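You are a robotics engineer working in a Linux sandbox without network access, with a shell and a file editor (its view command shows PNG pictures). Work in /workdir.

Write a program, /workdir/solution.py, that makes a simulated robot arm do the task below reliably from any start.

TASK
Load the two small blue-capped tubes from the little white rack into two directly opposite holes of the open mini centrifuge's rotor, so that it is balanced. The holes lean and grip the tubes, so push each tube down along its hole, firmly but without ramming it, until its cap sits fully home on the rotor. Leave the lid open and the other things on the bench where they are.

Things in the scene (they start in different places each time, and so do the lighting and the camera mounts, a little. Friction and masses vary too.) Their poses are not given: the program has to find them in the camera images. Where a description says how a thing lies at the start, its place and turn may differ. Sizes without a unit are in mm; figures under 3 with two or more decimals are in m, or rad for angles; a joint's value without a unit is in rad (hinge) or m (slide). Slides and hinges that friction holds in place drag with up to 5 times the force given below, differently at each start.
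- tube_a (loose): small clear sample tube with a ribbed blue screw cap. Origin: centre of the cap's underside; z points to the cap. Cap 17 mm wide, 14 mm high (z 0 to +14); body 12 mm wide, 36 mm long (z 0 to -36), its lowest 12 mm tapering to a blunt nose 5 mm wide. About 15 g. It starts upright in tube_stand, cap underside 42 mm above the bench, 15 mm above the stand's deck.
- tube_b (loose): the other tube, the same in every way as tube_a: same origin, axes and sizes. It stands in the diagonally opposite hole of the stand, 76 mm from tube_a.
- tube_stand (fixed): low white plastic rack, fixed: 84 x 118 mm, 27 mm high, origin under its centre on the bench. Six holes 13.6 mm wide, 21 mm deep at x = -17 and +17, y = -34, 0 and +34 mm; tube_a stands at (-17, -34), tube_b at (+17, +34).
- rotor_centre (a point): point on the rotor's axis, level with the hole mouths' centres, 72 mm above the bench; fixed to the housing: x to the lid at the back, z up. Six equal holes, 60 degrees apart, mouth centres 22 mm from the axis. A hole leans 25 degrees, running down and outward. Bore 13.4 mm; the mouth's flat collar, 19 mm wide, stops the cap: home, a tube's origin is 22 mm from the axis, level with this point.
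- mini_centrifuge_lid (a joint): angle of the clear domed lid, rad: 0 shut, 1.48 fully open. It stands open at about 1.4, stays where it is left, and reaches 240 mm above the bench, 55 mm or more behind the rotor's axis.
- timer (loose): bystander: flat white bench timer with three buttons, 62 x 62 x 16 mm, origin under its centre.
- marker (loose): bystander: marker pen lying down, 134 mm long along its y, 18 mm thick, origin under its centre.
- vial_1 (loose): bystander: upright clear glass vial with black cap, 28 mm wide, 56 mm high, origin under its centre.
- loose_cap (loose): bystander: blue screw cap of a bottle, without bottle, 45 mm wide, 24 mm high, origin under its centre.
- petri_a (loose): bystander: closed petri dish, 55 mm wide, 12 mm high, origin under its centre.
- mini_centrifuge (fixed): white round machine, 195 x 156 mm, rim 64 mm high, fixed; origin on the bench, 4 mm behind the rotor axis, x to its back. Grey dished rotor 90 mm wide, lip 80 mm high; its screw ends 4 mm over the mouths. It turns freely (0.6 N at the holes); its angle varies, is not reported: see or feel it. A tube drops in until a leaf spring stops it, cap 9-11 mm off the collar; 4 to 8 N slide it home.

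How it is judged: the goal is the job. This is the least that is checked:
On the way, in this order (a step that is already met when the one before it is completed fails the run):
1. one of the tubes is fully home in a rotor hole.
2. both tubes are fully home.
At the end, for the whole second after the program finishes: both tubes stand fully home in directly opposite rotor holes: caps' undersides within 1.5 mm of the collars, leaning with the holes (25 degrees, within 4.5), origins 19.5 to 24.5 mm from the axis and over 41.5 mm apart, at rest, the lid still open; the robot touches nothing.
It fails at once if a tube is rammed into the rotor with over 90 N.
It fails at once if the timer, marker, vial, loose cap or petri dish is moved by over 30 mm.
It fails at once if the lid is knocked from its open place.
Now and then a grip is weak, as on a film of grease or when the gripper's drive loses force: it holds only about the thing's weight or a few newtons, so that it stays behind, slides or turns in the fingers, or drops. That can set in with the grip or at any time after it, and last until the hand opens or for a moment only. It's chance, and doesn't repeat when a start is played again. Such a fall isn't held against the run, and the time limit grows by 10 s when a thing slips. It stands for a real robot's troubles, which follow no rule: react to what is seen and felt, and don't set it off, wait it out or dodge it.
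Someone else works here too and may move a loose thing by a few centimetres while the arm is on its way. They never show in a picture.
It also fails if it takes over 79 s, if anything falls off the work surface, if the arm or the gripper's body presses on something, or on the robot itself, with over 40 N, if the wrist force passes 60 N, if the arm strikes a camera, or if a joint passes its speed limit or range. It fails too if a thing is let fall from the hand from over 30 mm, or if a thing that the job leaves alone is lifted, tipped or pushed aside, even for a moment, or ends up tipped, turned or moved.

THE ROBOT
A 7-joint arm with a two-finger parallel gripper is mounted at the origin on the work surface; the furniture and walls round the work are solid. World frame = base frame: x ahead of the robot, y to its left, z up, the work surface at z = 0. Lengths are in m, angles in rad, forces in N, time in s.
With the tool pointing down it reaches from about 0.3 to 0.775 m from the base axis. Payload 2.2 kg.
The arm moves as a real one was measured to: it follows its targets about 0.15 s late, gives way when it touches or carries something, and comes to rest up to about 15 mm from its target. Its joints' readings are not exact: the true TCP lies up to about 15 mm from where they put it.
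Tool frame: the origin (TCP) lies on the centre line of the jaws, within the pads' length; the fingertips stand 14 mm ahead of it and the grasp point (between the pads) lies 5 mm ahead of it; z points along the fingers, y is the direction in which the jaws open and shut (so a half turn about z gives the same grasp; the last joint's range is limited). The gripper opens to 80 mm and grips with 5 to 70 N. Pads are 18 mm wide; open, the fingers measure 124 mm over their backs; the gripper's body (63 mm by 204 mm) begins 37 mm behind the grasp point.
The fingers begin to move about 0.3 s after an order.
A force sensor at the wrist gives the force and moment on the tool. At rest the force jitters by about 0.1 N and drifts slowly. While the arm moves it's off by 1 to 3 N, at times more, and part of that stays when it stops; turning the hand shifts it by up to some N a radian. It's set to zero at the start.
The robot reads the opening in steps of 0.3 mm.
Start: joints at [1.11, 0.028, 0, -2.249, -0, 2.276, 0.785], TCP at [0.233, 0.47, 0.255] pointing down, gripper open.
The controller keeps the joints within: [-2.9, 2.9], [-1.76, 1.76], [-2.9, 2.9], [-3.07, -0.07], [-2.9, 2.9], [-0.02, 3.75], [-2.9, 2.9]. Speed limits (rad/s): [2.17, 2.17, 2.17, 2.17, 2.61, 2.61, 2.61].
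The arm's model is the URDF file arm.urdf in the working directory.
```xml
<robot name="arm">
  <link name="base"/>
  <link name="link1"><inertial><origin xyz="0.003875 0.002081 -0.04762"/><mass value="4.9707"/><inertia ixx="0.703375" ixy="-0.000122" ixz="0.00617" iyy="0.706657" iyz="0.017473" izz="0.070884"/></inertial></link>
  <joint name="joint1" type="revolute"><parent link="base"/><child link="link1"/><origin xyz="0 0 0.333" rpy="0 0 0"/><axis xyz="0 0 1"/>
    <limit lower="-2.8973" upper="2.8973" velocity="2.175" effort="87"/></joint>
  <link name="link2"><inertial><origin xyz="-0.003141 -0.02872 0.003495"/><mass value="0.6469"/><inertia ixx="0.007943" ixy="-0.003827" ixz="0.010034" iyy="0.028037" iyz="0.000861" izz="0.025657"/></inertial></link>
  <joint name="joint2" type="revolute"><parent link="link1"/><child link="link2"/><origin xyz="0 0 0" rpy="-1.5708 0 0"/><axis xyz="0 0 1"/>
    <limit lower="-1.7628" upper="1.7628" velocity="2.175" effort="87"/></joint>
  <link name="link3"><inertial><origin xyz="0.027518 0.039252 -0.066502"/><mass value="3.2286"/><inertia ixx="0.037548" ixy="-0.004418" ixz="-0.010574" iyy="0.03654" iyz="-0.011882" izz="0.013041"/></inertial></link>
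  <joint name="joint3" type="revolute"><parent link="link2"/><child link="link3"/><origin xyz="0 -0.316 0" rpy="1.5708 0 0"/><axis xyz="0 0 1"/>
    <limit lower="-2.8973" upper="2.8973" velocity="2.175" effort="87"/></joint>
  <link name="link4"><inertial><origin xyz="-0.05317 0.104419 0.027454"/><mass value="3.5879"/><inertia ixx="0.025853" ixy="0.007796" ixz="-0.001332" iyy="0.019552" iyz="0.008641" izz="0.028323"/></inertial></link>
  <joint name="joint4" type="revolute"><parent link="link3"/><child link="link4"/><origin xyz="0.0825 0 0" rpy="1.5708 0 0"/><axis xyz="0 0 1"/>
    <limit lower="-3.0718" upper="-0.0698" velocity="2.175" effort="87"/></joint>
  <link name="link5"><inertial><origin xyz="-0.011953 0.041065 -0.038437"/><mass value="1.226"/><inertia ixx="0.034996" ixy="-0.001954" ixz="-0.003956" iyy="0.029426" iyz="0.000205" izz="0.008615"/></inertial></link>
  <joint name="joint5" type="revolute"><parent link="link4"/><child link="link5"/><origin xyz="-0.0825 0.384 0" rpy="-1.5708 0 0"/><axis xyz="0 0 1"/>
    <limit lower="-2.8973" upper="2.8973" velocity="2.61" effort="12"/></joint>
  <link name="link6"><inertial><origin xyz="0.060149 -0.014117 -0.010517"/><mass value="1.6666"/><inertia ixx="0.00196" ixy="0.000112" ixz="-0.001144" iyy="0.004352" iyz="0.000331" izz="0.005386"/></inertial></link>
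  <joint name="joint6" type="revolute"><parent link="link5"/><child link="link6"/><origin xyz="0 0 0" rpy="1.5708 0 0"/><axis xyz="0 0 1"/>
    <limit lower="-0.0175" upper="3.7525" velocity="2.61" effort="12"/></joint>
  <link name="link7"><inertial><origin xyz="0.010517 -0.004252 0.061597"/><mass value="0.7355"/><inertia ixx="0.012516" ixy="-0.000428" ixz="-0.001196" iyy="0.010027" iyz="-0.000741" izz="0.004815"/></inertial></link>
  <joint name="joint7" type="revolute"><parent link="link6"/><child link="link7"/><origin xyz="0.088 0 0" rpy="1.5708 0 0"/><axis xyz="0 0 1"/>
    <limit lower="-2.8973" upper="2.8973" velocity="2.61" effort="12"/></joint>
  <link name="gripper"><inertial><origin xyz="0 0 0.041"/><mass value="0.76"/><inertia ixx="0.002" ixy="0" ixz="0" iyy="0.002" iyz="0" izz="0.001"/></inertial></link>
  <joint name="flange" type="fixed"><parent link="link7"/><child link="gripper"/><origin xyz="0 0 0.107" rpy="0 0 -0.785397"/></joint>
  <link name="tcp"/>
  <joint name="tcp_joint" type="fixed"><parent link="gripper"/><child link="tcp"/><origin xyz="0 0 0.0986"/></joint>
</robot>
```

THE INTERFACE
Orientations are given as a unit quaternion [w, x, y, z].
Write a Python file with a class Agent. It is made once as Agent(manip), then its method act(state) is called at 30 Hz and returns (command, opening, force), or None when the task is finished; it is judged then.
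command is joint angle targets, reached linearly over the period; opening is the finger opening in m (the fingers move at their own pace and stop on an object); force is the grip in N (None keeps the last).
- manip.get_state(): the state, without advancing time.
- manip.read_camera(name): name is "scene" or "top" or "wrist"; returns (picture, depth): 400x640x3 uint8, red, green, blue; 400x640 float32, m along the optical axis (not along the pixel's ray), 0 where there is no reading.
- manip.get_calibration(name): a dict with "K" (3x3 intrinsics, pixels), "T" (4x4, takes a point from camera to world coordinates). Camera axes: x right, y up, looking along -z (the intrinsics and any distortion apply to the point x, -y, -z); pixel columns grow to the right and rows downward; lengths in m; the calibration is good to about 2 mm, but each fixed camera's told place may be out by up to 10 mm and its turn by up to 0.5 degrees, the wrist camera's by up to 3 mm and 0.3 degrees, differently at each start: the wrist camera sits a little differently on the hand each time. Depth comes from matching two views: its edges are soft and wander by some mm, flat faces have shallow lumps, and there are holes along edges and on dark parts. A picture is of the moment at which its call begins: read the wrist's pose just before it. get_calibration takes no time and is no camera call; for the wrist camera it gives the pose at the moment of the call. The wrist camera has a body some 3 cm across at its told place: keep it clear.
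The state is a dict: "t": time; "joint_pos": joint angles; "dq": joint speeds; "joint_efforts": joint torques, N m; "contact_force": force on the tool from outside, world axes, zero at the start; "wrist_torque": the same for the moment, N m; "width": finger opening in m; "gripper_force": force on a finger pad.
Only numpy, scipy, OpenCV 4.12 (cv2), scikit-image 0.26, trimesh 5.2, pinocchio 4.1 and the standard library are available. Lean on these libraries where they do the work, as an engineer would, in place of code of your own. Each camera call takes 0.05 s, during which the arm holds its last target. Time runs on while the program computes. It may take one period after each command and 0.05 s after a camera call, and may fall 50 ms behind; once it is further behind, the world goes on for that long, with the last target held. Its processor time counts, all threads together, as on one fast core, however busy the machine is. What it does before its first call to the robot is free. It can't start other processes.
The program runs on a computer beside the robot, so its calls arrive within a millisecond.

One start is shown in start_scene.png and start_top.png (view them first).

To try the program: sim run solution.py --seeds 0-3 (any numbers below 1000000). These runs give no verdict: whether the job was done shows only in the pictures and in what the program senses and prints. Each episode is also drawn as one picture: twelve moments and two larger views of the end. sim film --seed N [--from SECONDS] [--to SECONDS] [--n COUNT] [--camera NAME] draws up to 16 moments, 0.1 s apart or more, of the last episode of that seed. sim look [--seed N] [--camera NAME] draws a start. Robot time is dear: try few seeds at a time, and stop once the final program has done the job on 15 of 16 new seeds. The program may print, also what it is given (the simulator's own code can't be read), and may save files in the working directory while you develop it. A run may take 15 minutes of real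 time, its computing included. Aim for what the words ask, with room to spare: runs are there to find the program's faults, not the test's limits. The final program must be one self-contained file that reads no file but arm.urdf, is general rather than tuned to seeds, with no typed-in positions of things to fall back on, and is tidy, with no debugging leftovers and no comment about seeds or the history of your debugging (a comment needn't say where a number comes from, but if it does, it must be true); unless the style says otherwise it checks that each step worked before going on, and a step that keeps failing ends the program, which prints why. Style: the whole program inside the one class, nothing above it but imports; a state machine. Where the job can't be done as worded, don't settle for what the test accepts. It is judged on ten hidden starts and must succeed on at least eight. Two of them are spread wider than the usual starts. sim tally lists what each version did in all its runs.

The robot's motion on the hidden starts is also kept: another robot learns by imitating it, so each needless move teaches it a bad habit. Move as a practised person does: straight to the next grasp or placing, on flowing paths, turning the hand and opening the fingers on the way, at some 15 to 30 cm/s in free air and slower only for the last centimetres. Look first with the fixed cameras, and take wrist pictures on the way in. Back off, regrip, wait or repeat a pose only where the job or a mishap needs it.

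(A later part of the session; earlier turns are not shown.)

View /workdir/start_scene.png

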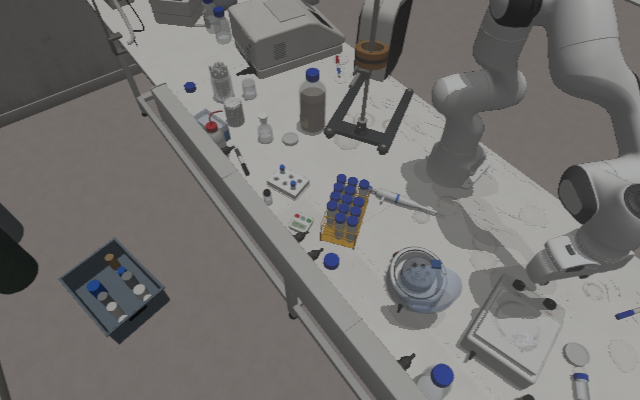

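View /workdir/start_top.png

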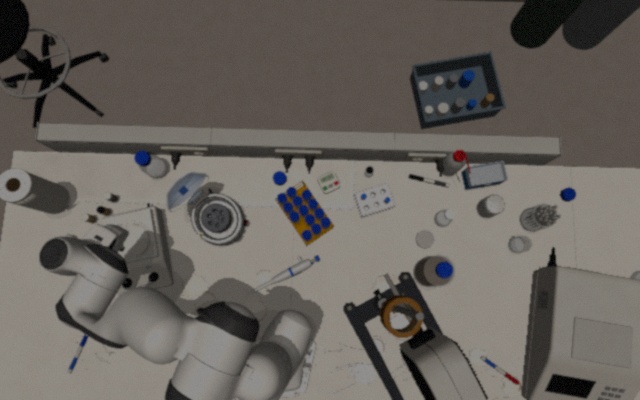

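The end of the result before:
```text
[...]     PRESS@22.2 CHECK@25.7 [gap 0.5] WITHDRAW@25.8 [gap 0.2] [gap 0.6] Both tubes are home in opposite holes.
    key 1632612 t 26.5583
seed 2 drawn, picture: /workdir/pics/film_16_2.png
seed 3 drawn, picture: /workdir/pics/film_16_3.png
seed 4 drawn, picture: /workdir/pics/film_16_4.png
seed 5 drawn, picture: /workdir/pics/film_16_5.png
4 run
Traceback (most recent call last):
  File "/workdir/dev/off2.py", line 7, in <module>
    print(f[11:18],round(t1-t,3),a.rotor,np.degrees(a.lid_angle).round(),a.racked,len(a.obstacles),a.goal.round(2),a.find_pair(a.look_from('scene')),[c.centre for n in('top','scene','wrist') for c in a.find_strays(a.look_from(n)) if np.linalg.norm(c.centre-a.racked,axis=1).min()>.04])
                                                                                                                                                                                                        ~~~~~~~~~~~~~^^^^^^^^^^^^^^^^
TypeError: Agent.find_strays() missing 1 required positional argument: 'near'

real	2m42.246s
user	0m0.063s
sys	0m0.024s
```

```bash
cd /workdir; cat data/run_1632612.txt | cut -c1-220; python - <<'E'
import pickle,numpy as np
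np.set_printoptions(precision=2,suppress=True,linewidth=200)
d=pickle.load(open('data/run_1632612.pkl','rb'));L=d['log']
v=np.array([abs(l['st']['dq']).max() for l in L]);k=v.argmax()
for l in L[k-22:k+14]: print('%.2f'%l['st']['t'],l['name'],l['q'],l['cmd']-l['q'],l['st']['dq'])
E
```

View /workdir/pics/film_16_4.png

```text
0.13    plan_loading 44ms (np.float64(0.5720272723352914), (array([ 0.6279,  0.2697, -0.0337, -2.5616,  0.0207,  3.06  , -2.3689]), array([ 0.5378,  0.2265,  0.0452, -2.5247,  0.0838,  2.7668, -2.5443]))) 32.774748471192
0.13 REACH w 80.6 gf 0 [ 1.11  0.03  0.   -2.25 -0.    2.28  0.79]
0.13    plan_at_rack 108ms [-0.8956  0.4405  0.2317 -2.2675  0.2194  2.6347 -1.308 ]
0.72    plan_loading 36ms (np.float64(0.9600498987631884), (array([ 0.2705,  0.2792,  0.3141, -2.5403,  0.2222,  3.0024, -2.7973]), array([ 0.7543,  0.2287, -0.1761, -2.5336, -0.2705,  2.7986, -2.2139]))) 32.774748471192
0.72    find_rotor 52ms None 1 [0.3968 0.2595 0.0726] 55.0
3.17    find_racked 0ms [array([ 0.4226, -0.3028,  0.042 ])]
3.42    find_racked 0ms [array([ 0.4232, -0.302 ,  0.042 ])]
3.67    find_racked 0ms [array([ 0.4247, -0.3029,  0.042 ])]
3.92    find_racked 0ms [array([ 0.4249, -0.3026,  0.042 ])]
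4.34 GRASP w 38.0 gf 0 [-0.9   0.44  0.23 -2.26  0.22  2.63 -1.3 ]
5.01 CARRY w 14.4 gf 50 [-0.89  0.44  0.23 -2.26  0.22  2.63 -1.3 ]
5.38    find_held 56ms True (array([-0.0045, -0.    ,  0.0192]), array([ 0.2281, -0.    , -0.9736]))
7.29    find_held 36ms True (array([-0.0045, -0.    ,  0.0192]), array([ 0.2281, -0.    , -0.9736]))
7.29    find_rotor 16ms None 1 [0.3964 0.265  0.0727] 54.8
7.54    find_held 34ms True (array([-0.0045, -0.    ,  0.0192]), array([ 0.2281, -0.    , -0.9736]))
7.54    find_rotor 6ms None 2 [0.3967 0.2646 0.0726] 54.1
7.79    find_held 44ms True (array([-0.0045, -0.    ,  0.0192]), array([ 0.2281, -0.    , -0.9736]))
7.79    find_rotor 9ms None 3 [0.3971 0.2646 0.0726] 53.7
8.04    find_held 40ms True (array([-0.0045, -0.    ,  0.0192]), array([ 0.2281, -0.    , -0.9736]))
8.04    find_rotor 4ms None 4 [0.3973 0.2644 0.0726] 54.0
8.29    find_held 41ms True (array([-0.0045, -0.    ,  0.0192]), array([ 0.2281, -0.    , -0.9736]))
8.29    find_rotor 7ms None 5 [0.3974 0.2641 0.0726] 54.1
8.68 INSERT w 14.4 gf 50 [ 0.24  0.13  0.35 -2.6   0.26  2.92 -2.82]
10.41 RELEASE w 14.4 gf 50 [ 0.29  0.28  0.3  -2.54  0.18  3.01 -2.75]
10.81 CHECK w 20.2 gf 1 [ 0.29  0.28  0.3  -2.54  0.18  3.01 -2.75]
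10.81    find_rotor 12ms None 6 [0.3974 0.2641 0.0726] 53.1
10.81   gap 0.0002228864428512155
10.89 REACH w 22.5 gf 3 [ 0.29  0.28  0.3  -2.54  0.18  3.01 -2.75]
10.89    plan_at_rack 72ms [-0.3674  0.5567 -0.3211 -2.324  -0.1389  3.2922 -1.8625]
13.76    find_racked 0ms [array([ 0.451 , -0.3742,  0.042 ])]
14.01    find_racked 0ms [array([ 0.4516, -0.3729,  0.042 ])]
14.26    find_racked 0ms [array([ 0.4524, -0.3729,  0.042 ])]
14.51    find_racked 0ms [array([ 0.4526, -0.3727,  0.042 ])]
14.93 GRASP w 38.0 gf 0 [-0.36  0.57 -0.33 -2.31 -0.14  3.28 -1.86]
15.59 CARRY w 14.4 gf 50 [-0.36  0.57 -0.33 -2.31 -0.14  3.28 -1.86]
15.96    find_held 44ms True (array([0.0082, 0.    , 0.018 ]), array([-0.4225, -0.    , -0.9063]))
18.18    find_held 40ms True (array([0.0082, 0.    , 0.018 ]), array([-0.4225, -0.    , -0.9063]))
18.18    find_rotor 20ms None 1 [0.3982 0.2633 0.0723] 51.2
18.43    find_held 36ms True (array([0.0082, 0.    , 0.018 ]), array([-0.4225, -0.    , -0.9063]))
18.43    find_rotor 16ms None 2 [0.398  0.2632 0.0724] 52.1
18.68    find_held 44ms True (array([0.0082, 0.    , 0.018 ]), array([-0.4225, -0.    , -0.9063]))
18.68    find_rotor 16ms None 3 [0.3976 0.2631 0.0724] 52.7
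18.93    find_held 44ms True (array([0.0082, 0.    , 0.018 ]), array([-0.4225, -0.    , -0.9063]))
18.93    find_rotor 8ms None 4 [0.3973 0.2631 0.0725] 51.9
19.18    find_held 40ms True (array([0.01 , 0.001, 0.018]), array([-0.3848,  0.0702, -0.9203]))
19.18    find_rotor 8ms None 5 [0.3971 0.2632 0.0725] 51.5
20.12 INSERT w 14.4 gf 50 [ 0.86  0.18 -0.25 -2.45 -0.26  2.61 -1.88]
21.73 RELEASE w 14.4 gf 57 [ 0.86  0.24 -0.26 -2.5  -0.28  2.72 -1.86]
22.12 CHECK w 20.2 gf 11 [ 0.86  0.24 -0.27 -2.5  -0.28  2.73 -1.86]
22.12    find_rotor 12ms None 6 [0.3968 0.2637 0.0725] 47.2
22.12   gap 0.0017624077943484305
22.21 PRESS w 22.5 gf 7 [ 0.86  0.24 -0.27 -2.5  -0.28  2.73 -1.86]
25.68 CHECK w 26.2 gf 0 [ 0.71  0.14 -0.12 -2.54 -0.17  2.71 -2.29]
25.68    find_rotor 8ms None 7 [0.3967 0.2638 0.0726] 47.5
25.68   gap 0.0005456795163902655
25.76 WITHDRAW w 34.3 gf 0 [ 0.71  0.14 -0.12 -2.54 -0.17  2.71 -2.29]
26.56    find_rotor 8ms None 8 [0.3969 0.264  0.0726] 48.1
26.56   gap 0.00016572995226441629
26.56   gap 0.0005938836798737581
6.59 CARRY [-0.55 -0.26  0.36 -2.68  0.42  2.43 -2.24] [ 0.05 -0.07  0.   -0.06  0.03  0.05 -0.2 ] [ 0.57 -0.35  0.13 -0.36  0.22  0.15 -1.36]
6.62 CARRY [-0.53 -0.27  0.36 -2.69  0.43  2.44 -2.29] [ 0.05 -0.06  0.   -0.05  0.03  0.05 -0.2 ] [ 0.58 -0.33  0.12 -0.34  0.22  0.14 -1.36]
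6.66 CARRY [-0.51 -0.28  0.37 -2.7   0.43  2.44 -2.33] [ 0.05 -0.06  0.   -0.05  0.03  0.05 -0.19] [ 0.59 -0.32  0.12 -0.31  0.22  0.14 -1.36]
6.69 CARRY [-0.49 -0.29  0.37 -2.71  0.44  2.45 -2.38] [ 0.05 -0.06  0.   -0.05  0.03  0.05 -0.19] [ 0.59 -0.3   0.11 -0.3   0.22  0.13 -1.36]
6.72 CARRY [-0.47 -0.3   0.38 -2.71  0.45  2.45 -2.42] [ 0.06 -0.05  0.   -0.05  0.03  0.05 -0.19] [ 0.6  -0.29  0.11 -0.28  0.21  0.13 -1.35]
6.76 CARRY [-0.45 -0.3   0.38 -2.72  0.45  2.46 -2.46] [ 0.06 -0.05  0.   -0.04  0.03  0.05 -0.19] [ 0.61 -0.27  0.11 -0.26  0.21  0.13 -1.34]
6.79 CARRY [-0.43 -0.31  0.38 -2.73  0.46  2.46 -2.51] [ 0.06 -0.05  0.   -0.04  0.03  0.05 -0.19] [ 0.62 -0.25  0.11 -0.24  0.2   0.14 -1.33]
6.83 CARRY [-0.41 -0.32  0.39 -2.73  0.47  2.47 -2.55] [ 0.06 -0.05  0.   -0.04  0.03  0.05 -0.18] [ 0.63 -0.23  0.11 -0.23  0.2   0.14 -1.31]
6.86 CARRY [-0.39 -0.32  0.39 -2.74  0.47  2.47 -2.59] [ 0.06 -0.04  0.   -0.04  0.03  0.05 -0.18] [ 0.64 -0.21  0.11 -0.2   0.19  0.15 -1.28]
6.89 CARRY [-0.36 -0.32  0.4  -2.74  0.48  2.48 -2.63] [ 0.06 -0.04  0.   -0.03  0.03  0.05 -0.17] [ 0.64 -0.19  0.11 -0.19  0.18  0.15 -1.25]
6.92 CARRY [-0.34 -0.33  0.4  -2.75  0.48  2.48 -2.66] [ 0.06 -0.04  0.   -0.03  0.03  0.05 -0.17] [ 0.65 -0.16  0.11 -0.17  0.17  0.16 -1.22]
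6.96 CARRY [-0.32 -0.33  0.4  -2.75  0.49  2.49 -2.7 ] [ 0.06 -0.03  0.   -0.03  0.03  0.05 -0.17] [ 0.65 -0.14  0.11 -0.15  0.17  0.16 -1.18]
6.99 CARRY [-0.3  -0.33  0.41 -2.75  0.49  2.5  -2.73] [ 0.06 -0.03  0.   -0.03  0.03  0.05 -0.15] [ 0.66 -0.11  0.11 -0.13  0.15  0.17 -1.15]
7.03 CARRY [-0.28 -0.33  0.41 -2.75  0.49  2.5  -2.77] [ 0.06 -0.02  0.   -0.02  0.03  0.05 -0.11] [ 0.66 -0.09  0.12 -0.11  0.14  0.18 -1.1 ]
7.06 CARRY [-0.26 -0.33  0.42 -2.76  0.5   2.51 -2.8 ] [ 0.05 -0.    0.   -0.01  0.02  0.05 -0.08] [ 0.66 -0.07  0.12 -0.09  0.13  0.18 -1.06]
7.09 CARRY [-0.28 -0.34  0.47 -2.75  0.52  2.51 -2.85] [-0.14 -0.11  0.19  0.    0.1  -0.07 -0.04] [ 0.65 -0.05  0.12 -0.07  0.12  0.19 -0.97]
7.12 CARRY [-0.22 -0.33  0.43 -2.76  0.5   2.52 -2.85] [ 0.21  0.08 -0.19 -0.02 -0.08  0.11 -0.03] [ 0.65 -0.02  0.12 -0.05  0.11  0.19 -0.78]
7.16 CARRY [-0.17 -0.33  0.38 -2.76  0.48  2.53 -2.85] [ 0.18  0.01 -0.16 -0.02 -0.07  0.06 -0.04] [ 0.64  0.01  0.12 -0.03  0.1   0.19 -0.56]
7.19 CARRY [-0.11 -0.32  0.34 -2.76  0.46  2.54 -2.85] [ 0.17  0.01 -0.14 -0.01 -0.07  0.06 -0.04] [ 0.12 -0.06  0.68  0.06  0.57 -0.06 -0.35]
7.22 CARRY [-0.05 -0.31  0.29 -2.76  0.44  2.55 -2.85] [ 0.18  0.01 -0.16 -0.01 -0.08  0.06 -0.04] [ 0.23 -0.08  0.46  0.01 -0.13  0.06 -0.37]
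7.26 CARRY [ 0.01 -0.31  0.25 -2.76  0.41  2.56 -2.85] [ 0.24  0.02 -0.2  -0.01 -0.09  0.07 -0.04] [ 1.27  0.08 -0.79 -0.12 -0.71  0.35 -0.21]
7.29 CARRY [ 0.15 -0.29  0.16 -2.75  0.36  2.59 -2.85] [ 0.19  0.04 -0.15  0.01 -0.07  0.06 -0.03] [ 1.7   0.09 -1.32 -0.1  -0.75  0.38 -0.17]
7.38 CARRY [ 0.21 -0.28  0.13 -2.75  0.34  2.6  -2.85] [ 0.19  0.05 -0.14  0.02 -0.07  0.06 -0.03] [ 2.18  0.13 -1.83 -0.01 -0.87  0.34 -0.12]
7.41 CARRY [ 0.27 -0.27  0.1  -2.75  0.33  2.62 -2.85] [ 0.18  0.07 -0.12  0.04 -0.06  0.06 -0.03] [ 2.02  0.15 -1.65  0.   -0.66  0.3  -0.02]
7.44 CARRY [ 0.33 -0.26  0.07 -2.74  0.31  2.63 -2.85] [ 0.18  0.09 -0.1   0.05 -0.06  0.07 -0.03] [ 1.83  0.17 -1.38  0.01 -0.59  0.32 -0.12]
7.47 CARRY [ 0.39 -0.25  0.06 -2.73  0.29  2.64 -2.85] [ 0.17  0.14 -0.07  0.09 -0.05  0.07 -0.03] [ 1.85  0.25 -1.17  0.07 -0.58  0.37 -0.13]
7.51 CARRY [ 0.4  -0.23  0.06 -2.72  0.29  2.65 -2.85] [ 0.04  0.01  0.03  0.   -0.01  0.05 -0.03] [ 1.85  0.33 -0.94  0.15 -0.52  0.4  -0.04]
7.54 CARRY [ 0.4  -0.21  0.12 -2.7   0.3   2.67 -2.85] [-0.04  0.06  0.09  0.03  0.03  0.04 -0.03] [ 1.83  0.44 -0.7   0.25 -0.47  0.45 -0.  ]
7.62 CARRY [ 0.38 -0.2   0.15 -2.69  0.31  2.67 -2.85] [-0.11  0.05  0.14  0.03  0.05  0.04 -0.03] [ 1.05  0.58  0.34  0.39 -0.03  0.36  0.04]
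7.66 CARRY [ 0.36 -0.19  0.19 -2.68  0.32  2.68 -2.85] [-0.14  0.05  0.15  0.03  0.05  0.04 -0.03] [0.52 0.42 0.56 0.24 0.01 0.27 0.08]
7.69 CARRY [ 0.33 -0.17  0.23 -2.68  0.33  2.69 -2.85] [-0.14  0.05  0.14  0.03  0.05  0.04 -0.03] [-0.02  0.34  0.78  0.15  0.11  0.25  0.04]
7.72 CARRY [ 0.3  -0.16  0.27 -2.67  0.34  2.69 -2.85] [-0.13  0.06  0.12  0.03  0.05  0.05 -0.03] [-0.62  0.35  1.15  0.17  0.38  0.25  0.  ]
7.76 CARRY [ 0.28 -0.15  0.3  -2.67  0.34  2.71 -2.85] [-0.11  0.09  0.11  0.03  0.04  0.08 -0.03] [-1.16  0.34  1.46  0.17  0.42  0.21  0.  ]
7.79 CARRY [ 0.24 -0.1   0.36 -2.66  0.34  2.74 -2.85] [-0.07  0.09  0.06  0.04  0.02  0.07 -0.03] [-1.44  0.33  1.52  0.16  0.34  0.2   0.  ]
7.88 CARRY [ 0.21 -0.08  0.38 -2.66  0.34  2.76 -2.85] [-0.12  0.12  0.11  0.06 -0.02  0.07 -0.02] [-1.19  0.45  1.04  0.12  0.15  0.32 -0.16]
7.91 CARRY [ 0.16 -0.06  0.44 -2.65  0.34  2.78 -2.85] [-0.19  0.09  0.18  0.05 -0.02  0.06  0.01] [-0.89  0.5   0.79  0.12  0.1   0.32 -0.13]
```

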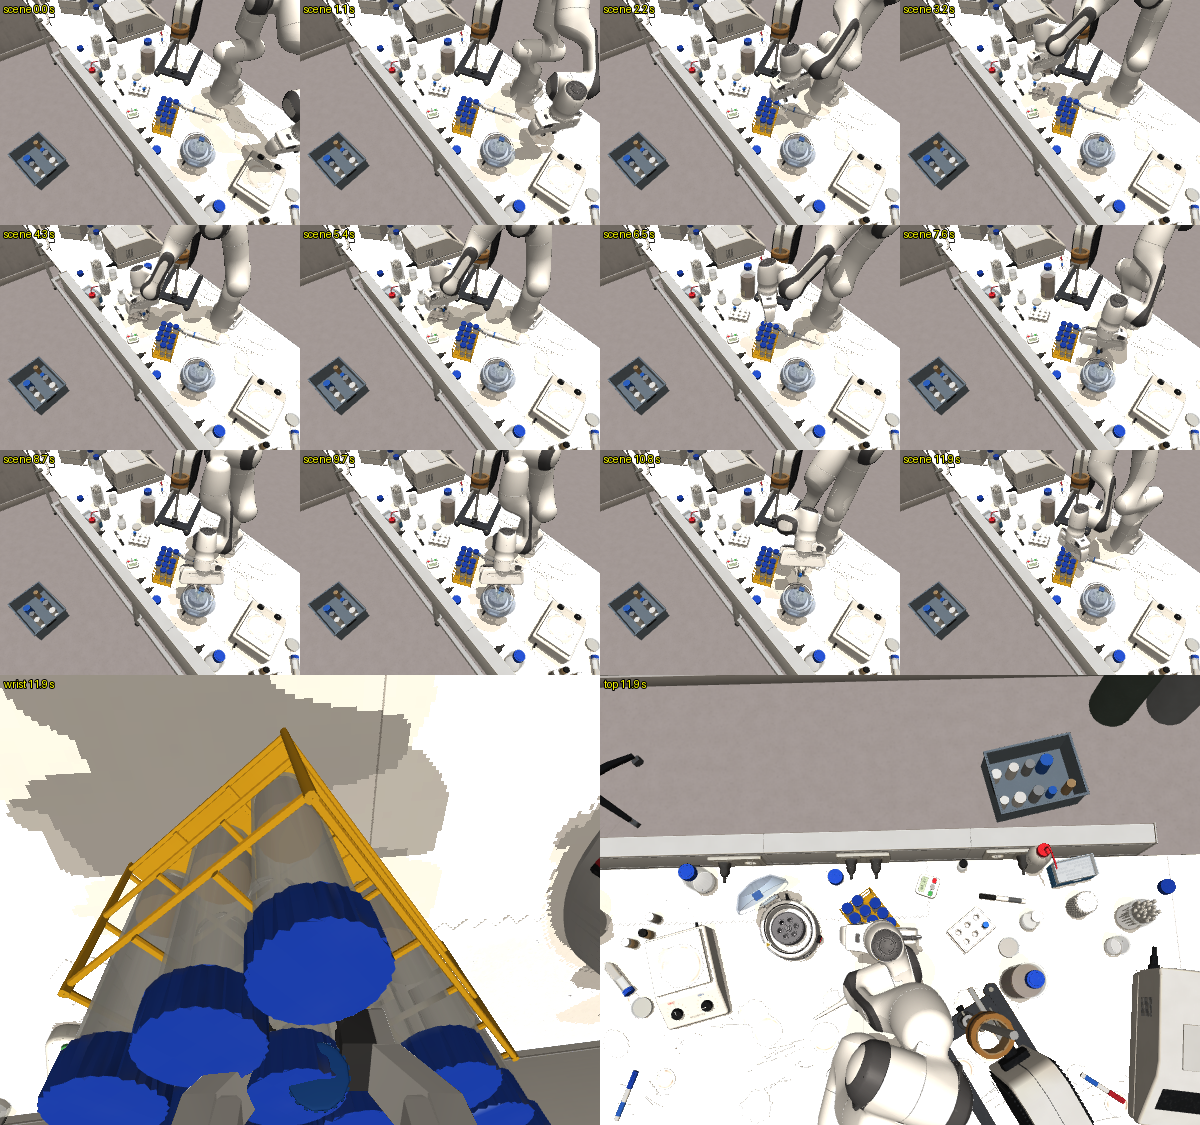

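```bash
cd /workdir; python dev/show.py 1632612 17.5 27; python dev/tr.py 1632612 8.6 11.3 2; python dev/tr.py 1632612 18.9 26 3; python dev/tr.py 1891384 18.6 21.2 2
```

View /workdir/pics/s.png

```bash
cd /workdir; sim film --seed 4 --from 7.6 --to 10 --n 16 --camera wrist
```

```text
8.64 CARRY [394. 260. 131.] err [-0.5 -0.3  0.2] F [ 0.5 -0.7 -0.5] w 14.4 gf 50 [-0.1  0.4 44.3] [-0.5 -0.8 -0.4]
8.71 INSERT [394. 260. 129.] err [-0.6 -0.1 -0.4] F [ 0.8 -1.4 -0.4] w 14.4 gf 50 [-0.5  0.4 42.9] [-0.8 -1.5 -0.1]
8.78 INSERT [394. 260. 129.] err [-0.7 -0.2 -0.6] F [ 0.3 -1.4  0.3] w 14.4 gf 50 [-0.8  0.6 42.4] [-0.8 -1.   0.6]
8.84 INSERT [395. 261. 128.] err [-0.5 -0.2  0.1] F [ 0.1 -1.   0.6] w 14.4 gf 50 [-0.4  0.4 41.1] [-0.5 -0.6  0.8]
8.91 INSERT [396. 262. 125.] err [ 0.2 -0.3  0.3] F [ 0.4 -1.   0. ] w 14.4 gf 50 [ 0.1 -0.3 37.9] [-0.5 -0.9  0.2]
8.97 INSERT [398. 263. 121.] err [ 0.8 -0.5 -0.2] F [ 0.3 -1.5  0. ] w 14.4 gf 50 [ 0.  -0.9 34.1] [-1.  -1.1  0.5]
9.04 INSERT [399. 264. 118.] err [ 1.  -0.6 -0.7] F [ 0.1 -0.8 -0.1] w 14.4 gf 50 [-0.2 -1.2 30.2] [-0.5 -0.6  0.2]
9.11 INSERT [399. 265. 114.] err [ 0.9 -0.6 -1.1] F [-0.2 -0.7  0.2] w 14.4 gf 50 [-0.4 -1.  26.5] [-0.6 -0.3  0.5]
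9.18 INSERT [400. 267. 111.] err [ 0.7 -0.2 -1.1] F [ 0.1 -0.9  0.6] w 14.4 gf 50 [-0.2 -0.6 23.1] [-0.4 -0.6  0.9]
9.24 INSERT [401. 268. 109.] err [ 0.5  0.3 -0.8] F [-0.1 -1.2  0.4] w 14.4 gf 50 [ 0.2 -0.2 20. ] [-0.8 -0.6  0.8]
9.31 INSERT [401. 269. 106.] err [ 0.3  0.4 -0.4] F [ 0.1 -1.   0.1] w 14.4 gf 50 [ 0.3  0.  17. ] [-0.6 -0.7  0.4]
9.38 INSERT [402. 271. 103.] err [ 0.3  0.3 -0.1] F [ 0.4 -0.3  0.4] w 14.4 gf 50 [ 0.3 -0.  14. ] [ 0.1 -0.5  0.3]
9.44 INSERT [403. 272. 101.] err [0.8 0.4 0.4] F [ 0.5 -0.3  0.4] w 14.4 gf 50 [ 0.9 -0.3 11.2] [ 0.2 -0.5  0.4]
9.51 INSERT [404. 272. 100.] err [1.  0.4 0.7] F [-1.  -2.2  3.9] w 14.4 gf 50 [ 1.3 -0.6  9.4] [-0.5 -0.5  4.6]
9.57 INSERT [404. 272.  99.] err [0.8 0.  1.4] F [-0.2 -1.8  2.4] w 14.4 gf 50 [ 1.1 -0.6  8.9] [-0.4 -0.9  2.8]
9.64 INSERT [404. 272.  99.] err [ 0.4 -0.4  1.9] F [-0.2 -2.1  4.4] w 14.4 gf 50 [ 0.8 -0.5  8.6] [ 0.2 -1.   4.7]
9.71 INSERT [404. 273.  98.] err [ 0.4 -0.4  2.5] F [-0.8 -2.6  6.1] w 14.4 gf 50 [ 1.  -0.6  8.1] [ 0.3 -0.9  6.6]
9.78 INSERT [405. 273.  98.] err [ 0.3 -0.4  2.7] F [ 0.6 -2.   2.9] w 14.4 gf 50 [ 1.  -0.5  7.3] [ 0.  -1.7  3.2]
9.84 INSERT [404. 274.  96.] err [ 0.  -0.   1.6] F [ 0.4 -1.1  1.4] w 14.4 gf 50 [ 0.7 -0.   5.3] [-0.  -1.   1.5]
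9.91 INSERT [404. 275.  92.] err [-0.4  0.8 -0.8] F [ 0.7 -0.1  0.5] w 14.4 gf 50 [0.  0.9 1.9] [ 0.5 -0.6  0.3]
9.97 INSERT [405. 276.  90.] err [ 0.3  1.5 -2.5] F [ -8.8 -11.7  27.1] w 14.4 gf 50 [ 0.3  0.7 -1. ] [-1.8  0.2 30.8]
10.04 INSERT [406. 275.  90.] err [ 1.3  0.4 -1.2] F [-3.2 -4.  10.5] w 14.4 gf 50 [ 0.5 -0.8 -0.6] [-0.2  0.2 11.7]
10.11 INSERT [406. 275.  90.] err [ 1.   0.  -0.2] F [-1.7 -3.9 10.2] w 14.4 gf 50 [ 0.5 -0.8 -0.6] [ 0.6 -0.9 11. ]
10.18 INSERT [406. 275.  90.] err [ 0.8 -0.1  0.5] F [-2.  -4.5 10.4] w 14.4 gf 50 [ 0.6 -0.7 -0.6] [ 0.  -1.  11.5]
10.24 INSERT [406. 275.  90.] err [ 0.8 -0.1  0.6] F [-1.9 -4.3 10.1] w 14.4 gf 50 [ 0.7 -0.6 -0.6] [ 0.1 -1.  11.1]
10.31 INSERT [406. 275.  90.] err [0.7 0.  0.6] F [-1.9 -5.  11. ] w 14.4 gf 50 [ 0.7 -0.6 -0.7] [-0.1 -1.4 12.1]
10.38 INSERT [406. 275.  90.] err [0.6 0.  0.5] F [-2.3 -5.5 12.6] w 14.4 gf 50 [ 0.6 -0.5 -0.7] [ 0.  -1.3 13.9]
10.44 RELEASE [406. 276.  90.] err [0.6 0.1 0.4] F [-2.4 -5.6 14.1] w 14.4 gf 50
10.51 RELEASE [406. 276.  90.] err [0.6 0.1 0.5] F [-2.7 -4.9 12.9] w 14.4 gf 50
10.57 RELEASE [407. 276.  90.] err [0.8 0.1 0.9] F [ 0.2 -2.   4.4] w 14.4 gf 50
10.64 RELEASE [406. 276.  90.] err [0.8 0.1 0.9] F [-0.3 -1.7  4.8] w 14.4 gf 50
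10.71 RELEASE [406. 276.  90.] err [0.8 0.1 0.9] F [-0.5 -1.8  5. ] w 14.4 gf 50
10.78 RELEASE [406. 276.  90.] err [0.6 0.1 0.7] F [ 0.3 -1.2 -0.1] w 17.8 gf 0
10.89 REACH [405. 277.  90.] err [-0.5  0.8  0. ] F [-2.5 -1.7  4.8] w 22.5 gf 3
10.96 REACH [405. 277.  90.] err [-0.7  1.2  0. ] F [-1.5 -1.3  5. ] w 22.8 gf 3
11.03 REACH [405. 277.  90.] err [-0.6  1.2 -0.1] F [-2.  -0.9  3.8] w 22.8 gf 2
11.09 REACH [405. 277.  90.] err [-0.6  1.2 -0.9] F [ 0.2 -0.4 -0.2] w 22.8 gf 0
11.16 REACH [404. 276.  93.] err [-0.4  0.8 -2.5] F [ 0.8 -0.6 -1.2] w 22.8 gf 0
11.22 REACH [404. 275.  98.] err [ 0.4 -0.  -4. ] F [ 1.  -2.  -2.2] w 24.2 gf 0
11.29 REACH [403. 273. 107.] err [ 1.3 -0.2 -4.4] F [ 0.   0.4 -2.7] w 29.2 gf 0
19.01 CARRY [393. 262. 160.] err [ 0.1 -0.1 -0.9] F [ 0.1  0.2 -0.6] w 14.4 gf 50 [20.5 -2.9 67.7] [-0.5 -0.1 -0.5]
19.11 CARRY [396. 265. 151.] err [ 0.7  0.7 -1.1] F [ 0.8 -0.5 -1.4] w 14.4 gf 50 [12.4 -1.5 60.6] [-0.7  0.9 -1.2]
19.26 CARRY [398. 265. 141.] err [ 0.  -0.2 -0.1] F [ 0.9 -1.2  0.2] w 14.4 gf 50 [ 8.3 -1.9 52.1] [0.5 1.4 0. ]
19.36 CARRY [398. 265. 137.] err [-0.6 -1.   0.6] F [ 0.4 -0.4 -0.2] w 14.4 gf 50 [ 6.2 -1.5 48. ] [-0.1  0.6 -0.2]
19.46 CARRY [400. 265. 133.] err [-0.3 -1.1  1. ] F [ 0.3 -0.8 -0.1] w 14.4 gf 50 [ 3.6 -1.1 44.6] [ 0.3  0.7 -0.2]
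19.56 CARRY [401. 266. 130.] err [0.1 0.1 0.2] F [ 0.1 -0.6 -0.5] w 14.4 gf 50 [ 0.8 -1.3 42.6] [ 0.2  0.5 -0.6]
19.66 CARRY [401. 267. 129.] err [ 0.1  0.8 -0.5] F [-0.1  0.1 -0.3] w 14.4 gf 50 [-0.4 -1.5 42.1] [-0.1 -0.1 -0.3]
19.76 CARRY [402. 267. 129.] err [ 0.3  0.7 -0.6] F [ 0.1 -0.2 -0.6] w 14.4 gf 50 [-0.5 -1.  42.2] [-0.2  0.2 -0.6]
19.86 CARRY [403. 266. 129.] err [ 0.4  0.2 -0. ] F [-0.1 -0.4  0.1] w 14.4 gf 50 [-0.2 -0.3 42.8] [ 0.4  0.2 -0. ]
19.96 CARRY [403. 265. 130.] err [ 0.2 -0.   0.4] F [-0.3 -1.1 -0.3] w 14.4 gf 50 [ 0.1 -0.1 43.3] [ 0.8  0.4 -0.7]
20.06 CARRY [403. 265. 130.] err [-0.2  0.1  0.4] F [-0.3 -0.9 -0.4] w 14.4 gf 50 [ 0.2 -0.3 43.3] [ 0.7  0.3 -0.7]
20.16 INSERT [403. 266. 130.] err [-0.3  0.2  0.4] F [-0.1 -0.8 -0.2] w 14.4 gf 50 [ 0.1 -0.5 43.3] [ 0.5  0.4 -0.5]
20.26 INSERT [402. 265. 130.] err [-0.2  0.4  0.7] F [ 0.1 -0.8  0.6] w 14.4 gf 50 [ 0.1 -0.5 42.7] [0.8 0.6 0.3]
20.36 INSERT [401. 264. 125.] err [0.  0.3 0.6] F [ 0.5 -1.4  0.3] w 14.4 gf 50 [ 0.1 -0.2 38.2] [ 0.8  1.2 -0.1]
20.46 INSERT [400. 262. 120.] err [ 0.2  0.1 -0.6] F [ 0.1 -0.7 -0.3] w 14.4 gf 50 [-0.3  0.1 32.1] [ 0.3  0.5 -0.5]
20.56 INSERT [399. 261. 115.] err [ 0.4  0.3 -1.2] F [ 0.1 -0.8  0.5] w 14.4 gf 50 [-0.8  0.1 26.7] [0.7 0.6 0.2]
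20.66 INSERT [398. 259. 110.] err [ 0.4  0.3 -0.8] F [-0.2 -1.8  0.4] w 14.4 gf 50 [-0.7  0.1 22. ] [ 1.6  1.  -0.3]
20.76 INSERT [396. 257. 107.] err [ 0.3  0.3 -0.1] F [ 0.4 -1.3 -0.5] w 14.4 gf 50 [-0.3  0.1 17.7] [ 0.5  1.1 -0.8]
20.86 INSERT [395. 256. 103.] err [-0.2  0.4  0.3] F [ 0.5 -1.3  1.2] w 14.4 gf 50 [-0.  -0.4 13. ] [1.2 1.2 0.8]
20.96 INSERT [394. 254. 100.] err [-0.3  0.3  0.6] F [-0.1 -1.9  2.8] w 14.4 gf 50 [ 0.3 -0.5  9.7] [2.6 1.2 1.8]
21.06 INSERT [393. 254.  99.] err [-0.4  0.1  1.2] F [ 0.4 -1.3  2.6] w 14.4 gf 50 [ 0.8 -0.4  8.3] [1.7 1.1 2. ]
21.16 INSERT [393. 253.  98.] err [-0.   0.3  1.6] F [ 0.7 -1.1  6.3] w 14.4 gf 50 [ 0.5 -0.2  7.4] [3.  1.2 5.6]
21.26 INSERT [392. 253.  96.] err [-0.3  0.2  1.6] F [0.9 0.6 4.6] w 14.4 gf 50 [ 0.8 -0.4  5.8] [1.  0.4 4.6]
21.36 INSERT [391. 252.  93.] err [-1.4 -0.5 -0.6] F [1.8 0.8 4. ] w 14.4 gf 50 [ 1.  -0.8  1.7] [0.1 0.9 4.3]
21.46 INSERT [391. 251.  91.] err [-1.  -0.1 -0.6] F [-3.2 -2.3 13.7] w 14.4 gf 57 [ 0.5 -0.7  0.5] [ 9.2 -1.1 10.8]
21.56 INSERT [391. 251.  91.] err [-0.7  0.2  0.7] F [-1.8 -0.8 14. ] w 14.4 gf 57 [ 0.7 -0.7  0.4] [ 7.5 -0.9 12. ]
21.66 INSERT [391. 251.  91.] err [-0.6  0.4  1.4] F [-1.1 -0.3 14.4] w 14.4 gf 57 [ 0.7 -0.7  0.3] [ 6.9 -0.7 12.7]
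21.76 RELEASE [391. 251.  91.] err [-0.7  0.2  1.3] F [ 0.5  1.5 16. ] w 14.4 gf 57
21.86 RELEASE [391. 252.  92.] err [-0.2  0.8  1.8] F [-4.6 -2.7 10.3] w 14.4 gf 56
21.96 RELEASE [391. 252.  92.] err [-0.2  0.8  1.8] F [-5.  -3.3  9.4] w 14.4 gf 55
22.06 RELEASE [391. 251.  92.] err [-0.1  0.6  1.8] F [-3.6 -6.5 11.2] w 15.5 gf 6
22.21 PRESS [392. 249.  92.] err [ 1.  -2.5  2.4] F [-3.3 -6.  11. ] w 22.5 gf 7
22.31 PRESS [392. 249.  92.] err [ 1.  -2.6  2.3] F [-4.1 -7.1 11.5] w 22.8 gf 8
22.41 PRESS [392. 249.  92.] err [ 1.3 -2.7  1.1] F [-1.3 -4.3  3.8] w 22.8 gf 4
22.51 PRESS [390. 252.  95.] err [ 0.7 -0.3 -2.2] F [-0.6 -1.9 -0.6] w 22.8 gf 0
22.61 PRESS [387. 255. 100.] err [-0.6  2.6 -4.5] F [-0.7 -0.7 -0. ] w 22.8 gf 0
22.71 PRESS [387. 256. 107.] err [ 1.   2.2 -4.9] F [ 0.  -0.1 -0.2] w 22.8 gf 0
22.81 PRESS [389. 254. 116.] err [ 3.4  0.3 -2.9] F [ 0.7 -1.3  0.5] w 22.8 gf 0
22.91 PRESS [388. 254. 120.] err [ 3.  -0.5 -0.9] F [-0.  -0.9  0.7] w 22.8 gf 0
23.01 PRESS [385. 255. 120.] err [ 0.6  0.2 -1.1] F [ 0.6 -0.7 -0.6] w 22.8 gf 0
23.11 PRESS [384. 255. 119.] err [-0.5  0.8 -1.4] F [ 0.3 -0.6 -0.2] w 22.8 gf 0
23.21 PRESS [384. 255. 119.] err [-0.4  0.8 -1.4] F [ 0.2 -1.  -0.2] w 22.8 gf 0
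23.31 PRESS [384. 255. 120.] err [-0.4  0.9 -1.3] F [-0.  -1.  -0.3] w 16.8 gf 0
23.41 PRESS [384. 255. 120.] err [-0.4  0.9 -1.1] F [ 0.2 -1.1 -0. ] w 7.4 gf 0
23.51 PRESS [384. 255. 120.] err [-0.4  0.9 -0.9] F [ 0.2 -0.9  0. ] w 1.0 gf 0
23.61 PRESS [384. 255. 120.] err [-0.2  0.9 -0.1] F [-0.2 -1.   0.1] w 0.3 gf 0
23.71 PRESS [382. 253. 117.] err [-0.7  0.3  1.1] F [-1.  -1.  -0.7] w 0.3 gf 0
23.81 PRESS [381. 251. 113.] err [-1.1 -0.4  0.8] F [-0.  -1.5 -1.2] w 0.3 gf 0
23.91 PRESS [380. 250. 111.] err [-0.9 -0.2  0.6] F [-0.  -0.7  0.1] w 0.3 gf 0
24.01 PRESS [380. 250. 109.] err [-0.9 -0.1  0.1] F [-0.2 -1.   0.6] w 0.3 gf 0
24.11 PRESS [379. 249. 106.] err [-1.4 -0.5 -1.4] F [ 0.3 -1.6  0.2] w 0.3 gf 0
24.21 PRESS [378. 248. 103.] err [-2.3 -1.5 -3. ] F [-0.2 -0.8 -0.1] w 0.3 gf 0
24.31 PRESS [378. 248. 102.] err [-1.7 -1.  -2.1] F [ 0.1 -0.5  2.6] w 0.3 gf 1
24.41 PRESS [378. 248. 102.] err [-1.3 -0.6 -0.8] F [0.6 0.  3.4] w 0.3 gf 2
24.51 PRESS [378. 248. 102.] err [-1.  -0.3  0.2] F [0.6 0.2 5.8] w 0.3 gf 3
24.61 PRESS [378. 248. 102.] err [-0.9 -0.3  0.2] F [0.8 0.5 5.9] w 0.3 gf 3
24.71 PRESS [378. 247. 102.] err [-1.  -0.4  0.1] F [1.  0.7 7.6] w 0.3 gf 4
24.81 PRESS [378. 247. 102.] err [-1.  -0.4 -0.1] F [1.3 0.8 9.2] w 0.3 gf 5
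24.91 PRESS [378. 247. 102.] err [-1.  -0.6 -0.2] F [ 1.9  1.5 11.2] w 0.3 gf 6
25.01 PRESS [377. 247. 101.] err [-1.1 -0.7 -0.4] F [ 2.5  2.2 13. ] w 0.3 gf 7
25.11 PRESS [377. 247. 101.] err [-1.2 -0.8 -0.5] F [ 3.4  2.7 15. ] w 0.3 gf 8
25.21 PRESS [379. 248. 102.] err [0.1 0.3 0.3] F [-0.3 -1.9  1.2] w 0.3 gf 1
25.31 PRESS [382. 250. 105.] err [2.1 1.4 0.7] F [ 0.2 -1.2 -1.1] w 0.3 gf 0
25.41 PRESS [386. 253. 113.] err [3.7 1.2 0.7] F [-0.   0.   0.3] w 1.7 gf 0
25.51 PRESS [388. 254. 121.] err [3.9 0.2 1.6] F [ 0.7 -0.7  0.9] w 9.7 gf 0
25.61 PRESS [387. 254. 122.] err [ 2.7 -0.4  1.4] F [ 0.1 -0.7  0.3] w 19.5 gf 0
25.76 WITHDRAW [386. 254. 122.] err [ 1.4 -0.3  0.6] F [ 0.3 -0.8  0.2] w 34.3 gf 0
25.86 WITHDRAW [386. 254. 122.] err [ 1.3 -0.3  0.6] F [ 0.2 -0.9 -0. ] w 37.6 gf 0
25.96 WITHDRAW [386. 254. 122.] err [ 1.5 -0.3 -0.4] F [ 0.2 -1.2 -0.9] w 38.0 gf 0
18.65 INSERT [401. 160. 130.] err [-0.5 -0.7  0.1] F [-0.5  0.  -0.7] w 14.4 gf 50 [ 0.7  0.5 42.8] [ 0.1 -0.2 -0.8]
18.72 INSERT [401. 160. 129.] err [-0.2 -0.4  0. ] F [0.  0.1 0.2] w 14.4 gf 50 [ 0.4  0.3 42.5] [ 0.  -0.1  0.2]
18.78 INSERT [401. 160. 128.] err [0.2 0.  0.5] F [-0.2 -0.1  0.2] w 14.4 gf 50 [ 0.1  0.1 41.4] [ 0.3 -0.   0.1]
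18.85 INSERT [400. 160. 125.] err [0.5 0.3 0.5] F [-0.8 -0.4  0. ] w 14.4 gf 50 [-0.3 -0.1 38.3] [ 0.8  0.1 -0.4]
18.92 INSERT [399. 159. 122.] err [ 0.5  0.3 -0.1] F [-0.1 -0.3  0.1] w 14.4 gf 50 [-0.5 -0.2 34.4] [ 0.2  0.2 -0. ]
18.98 INSERT [397. 159. 118.] err [ 0.4  0.2 -0.6] F [-0.7  0.   0.1] w 14.4 gf 50 [-0.6 -0.1 30.5] [ 0.6 -0.3 -0.1]
19.05 INSERT [396. 158. 115.] err [ 0.4  0.1 -0.8] F [-0.3 -0.  -0.3] w 14.4 gf 50 [-0.7  0.  27. ] [ 0.2 -0.1 -0.4]
19.12 INSERT [395. 158. 112.] err [ 0.4  0.1 -0.7] F [-0.5 -0.4 -0.2] w 14.4 gf 50 [-0.7  0.  23.8] [ 0.5  0.2 -0.5]
19.18 INSERT [393. 157. 109.] err [ 0.4  0.2 -0.5] F [-0.7 -1.  -0.5] w 14.4 gf 50 [-0.6 -0.1 20.7] [ 0.7  0.7 -0.9]
19.25 INSERT [392. 157. 106.] err [ 0.4  0.4 -0.1] F [-0.2 -0.6  0.3] w 14.4 gf 50 [-0.5 -0.2 17.7] [0.5 0.5 0.1]
19.32 INSERT [391. 157. 104.] err [0.3 0.4 0.1] F [ 0.1 -0.6 -0.5] w 14.4 gf 50 [-0.3 -0.3 14.5] [-0.1  0.6 -0.5]
19.38 INSERT [389. 156. 101.] err [-0.   0.3  0.1] F [-0.9 -1.3  0.2] w 14.4 gf 50 [-0.  -0.3 11.3] [ 1.2  0.9 -0.4]
19.45 INSERT [388. 156.  99.] err [-0.2  0.2  0.1] F [-1.  -0.2  0.6] w 14.4 gf 50 [ 0.1 -0.3  9.2] [ 1.2 -0.2  0.1]
19.52 INSERT [388. 155.  98.] err [-0.1  0.3  0.4] F [-0.3 -0.4  0.8] w 14.4 gf 50 [ 0.2 -0.3  8.2] [0.7 0.3 0.5]
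19.58 INSERT [387. 155.  97.] err [-0.2  0.2  0.6] F [ 0.1 -0.1  0.4] w 14.4 gf 50 [ 0.3 -0.3  7.3] [0.2 0.1 0.4]
19.65 INSERT [386. 155.  96.] err [-0.6  0.   0.1] F [0.4 0.3 1.1] w 14.4 gf 50 [ 0.6 -0.2  5.7] [ 0.  -0.1  1.2]
19.72 INSERT [386. 155.  94.] err [-1.  -0.1 -0.8] F [0.2 0.3 1.3] w 14.4 gf 50 [ 0.7 -0.2  3.7] [ 0.3 -0.2  1.3]
19.78 INSERT [385. 154.  92.] err [-1.3 -0.2 -1.6] F [ 0.3 -0.7  2.5] w 14.4 gf 50 [ 0.6 -0.3  1.9] [1.  0.7 2.3]
19.85 INSERT [384. 154.  91.] err [-1.4 -0.2 -2. ] F [0.3 0.  2.8] w 14.4 gf 50 [ 0.5 -0.4  0.5] [0.9 0.1 2.7]
19.92 INSERT [384. 154.  90.] err [-1.4 -0.2 -1.9] F [-0.4  0.3  6.3] w 14.4 gf 50 [ 0.6 -0.4 -0.5] [ 2.9 -0.4  5.6]
19.98 INSERT [384. 154.  90.] err [-1.  -0.  -1.1] F [-0.1  0.5  6.6] w 14.4 gf 50 [ 0.6 -0.3 -0.5] [ 2.7 -0.5  6. ]
20.05 INSERT [384. 154.  90.] err [-0.7  0.1 -0.2] F [0.1 0.5 8.6] w 14.4 gf 50 [ 0.6 -0.3 -0.6] [ 3.3 -0.5  7.9]
20.12 INSERT [384. 154.  90.] err [-0.4  0.2  0.4] F [ 0.2  0.3 10.5] w 14.4 gf 50 [ 0.5 -0.3 -0.7] [ 4.1 -0.2  9.6]
20.18 INSERT [384. 154.  90.] err [-0.4  0.2  0.5] F [ 0.9  0.7 10.5] w 14.4 gf 50 [ 0.6 -0.3 -0.7] [ 3.5 -0.3 10. ]
20.25 INSERT [384. 154.  90.] err [-0.5  0.1  0.4] F [ 2.   1.3 11.5] w 14.4 gf 50 [ 0.6 -0.3 -0.8] [ 2.7 -0.5 11.4]
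20.32 INSERT [384. 154.  90.] err [-0.6  0.1  0.4] F [ 2.8  1.8 12.2] w 14.4 gf 50 [ 0.7 -0.3 -0.9] [ 2.2 -0.7 12.4]
20.38 RELEASE [384. 154.  90.] err [-0.7  0.1  0.3] F [ 3.4  2.  13.6] w 14.4 gf 50
20.45 RELEASE [384. 154.  90.] err [-0.7  0.1  0.2] F [ 3.8  2.1 15.3] w 14.4 gf 50
20.52 RELEASE [384. 154.  90.] err [0.1 0.3 0.7] F [-3.1 -0.9  3.9] w 14.4 gf 50
20.58 RELEASE [384. 154.  90.] err [0.2 0.3 0.7] F [-2.9 -0.7  3.6] w 14.4 gf 50
20.65 RELEASE [384. 154.  90.] err [0.2 0.3 0.7] F [-2.9 -0.7  3.7] w 14.4 gf 50
20.72 RELEASE [384. 154.  90.] err [0.2 0.2 0.7] F [-1.2 -0.4  0.3] w 15.5 gf 1
20.78 CHECK [384. 154.  90.] err [0.3 0.1 0.7] F [-0.7 -0.4 -0.1] w 20.2 gf 0
20.90 WITHDRAW [384. 154.  90.] err [0.2 0.4 0.7] F [-0.4  0.7  0.7] w 22.8 gf 0
20.97 WITHDRAW [384. 154.  90.] err [0.1 0.5 0.7] F [-0.2  0.3  0.5] w 22.8 gf 0
21.03 WITHDRAW [384. 154.  91.] err [0.3 0.6 0.2] F [-0.6  0.4 -0.4] w 22.8 gf 0
21.10 WITHDRAW [385. 154.  92.] err [ 1.2  0.8 -0.7] F [-0.5  0.  -0.9] w 22.8 gf 0
21.17 WITHDRAW [385. 154.  96.] err [ 2.2  0.8 -1.8] F [ 0.7  0.2 -1.3] w 22.8 gf 0
```

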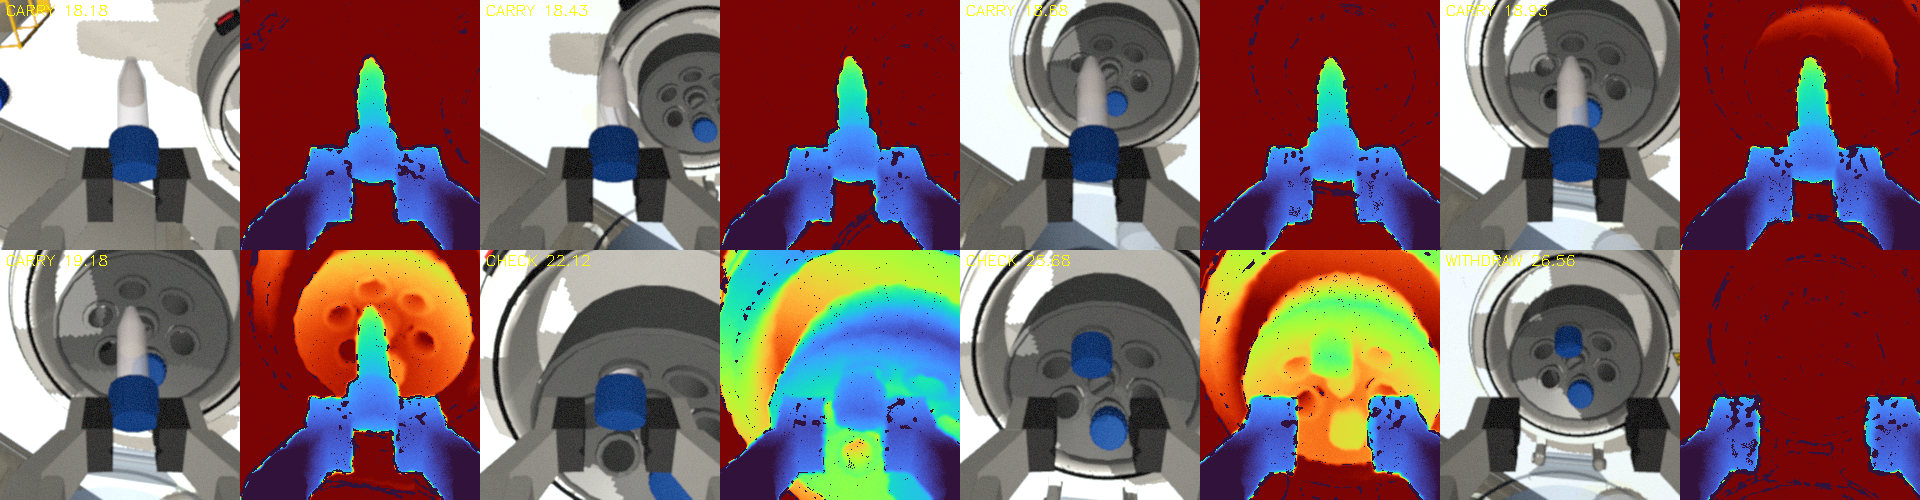

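```text
picture: /workdir/pics/part_0_4.png
```

View /workdir/pics/part_0_4.png

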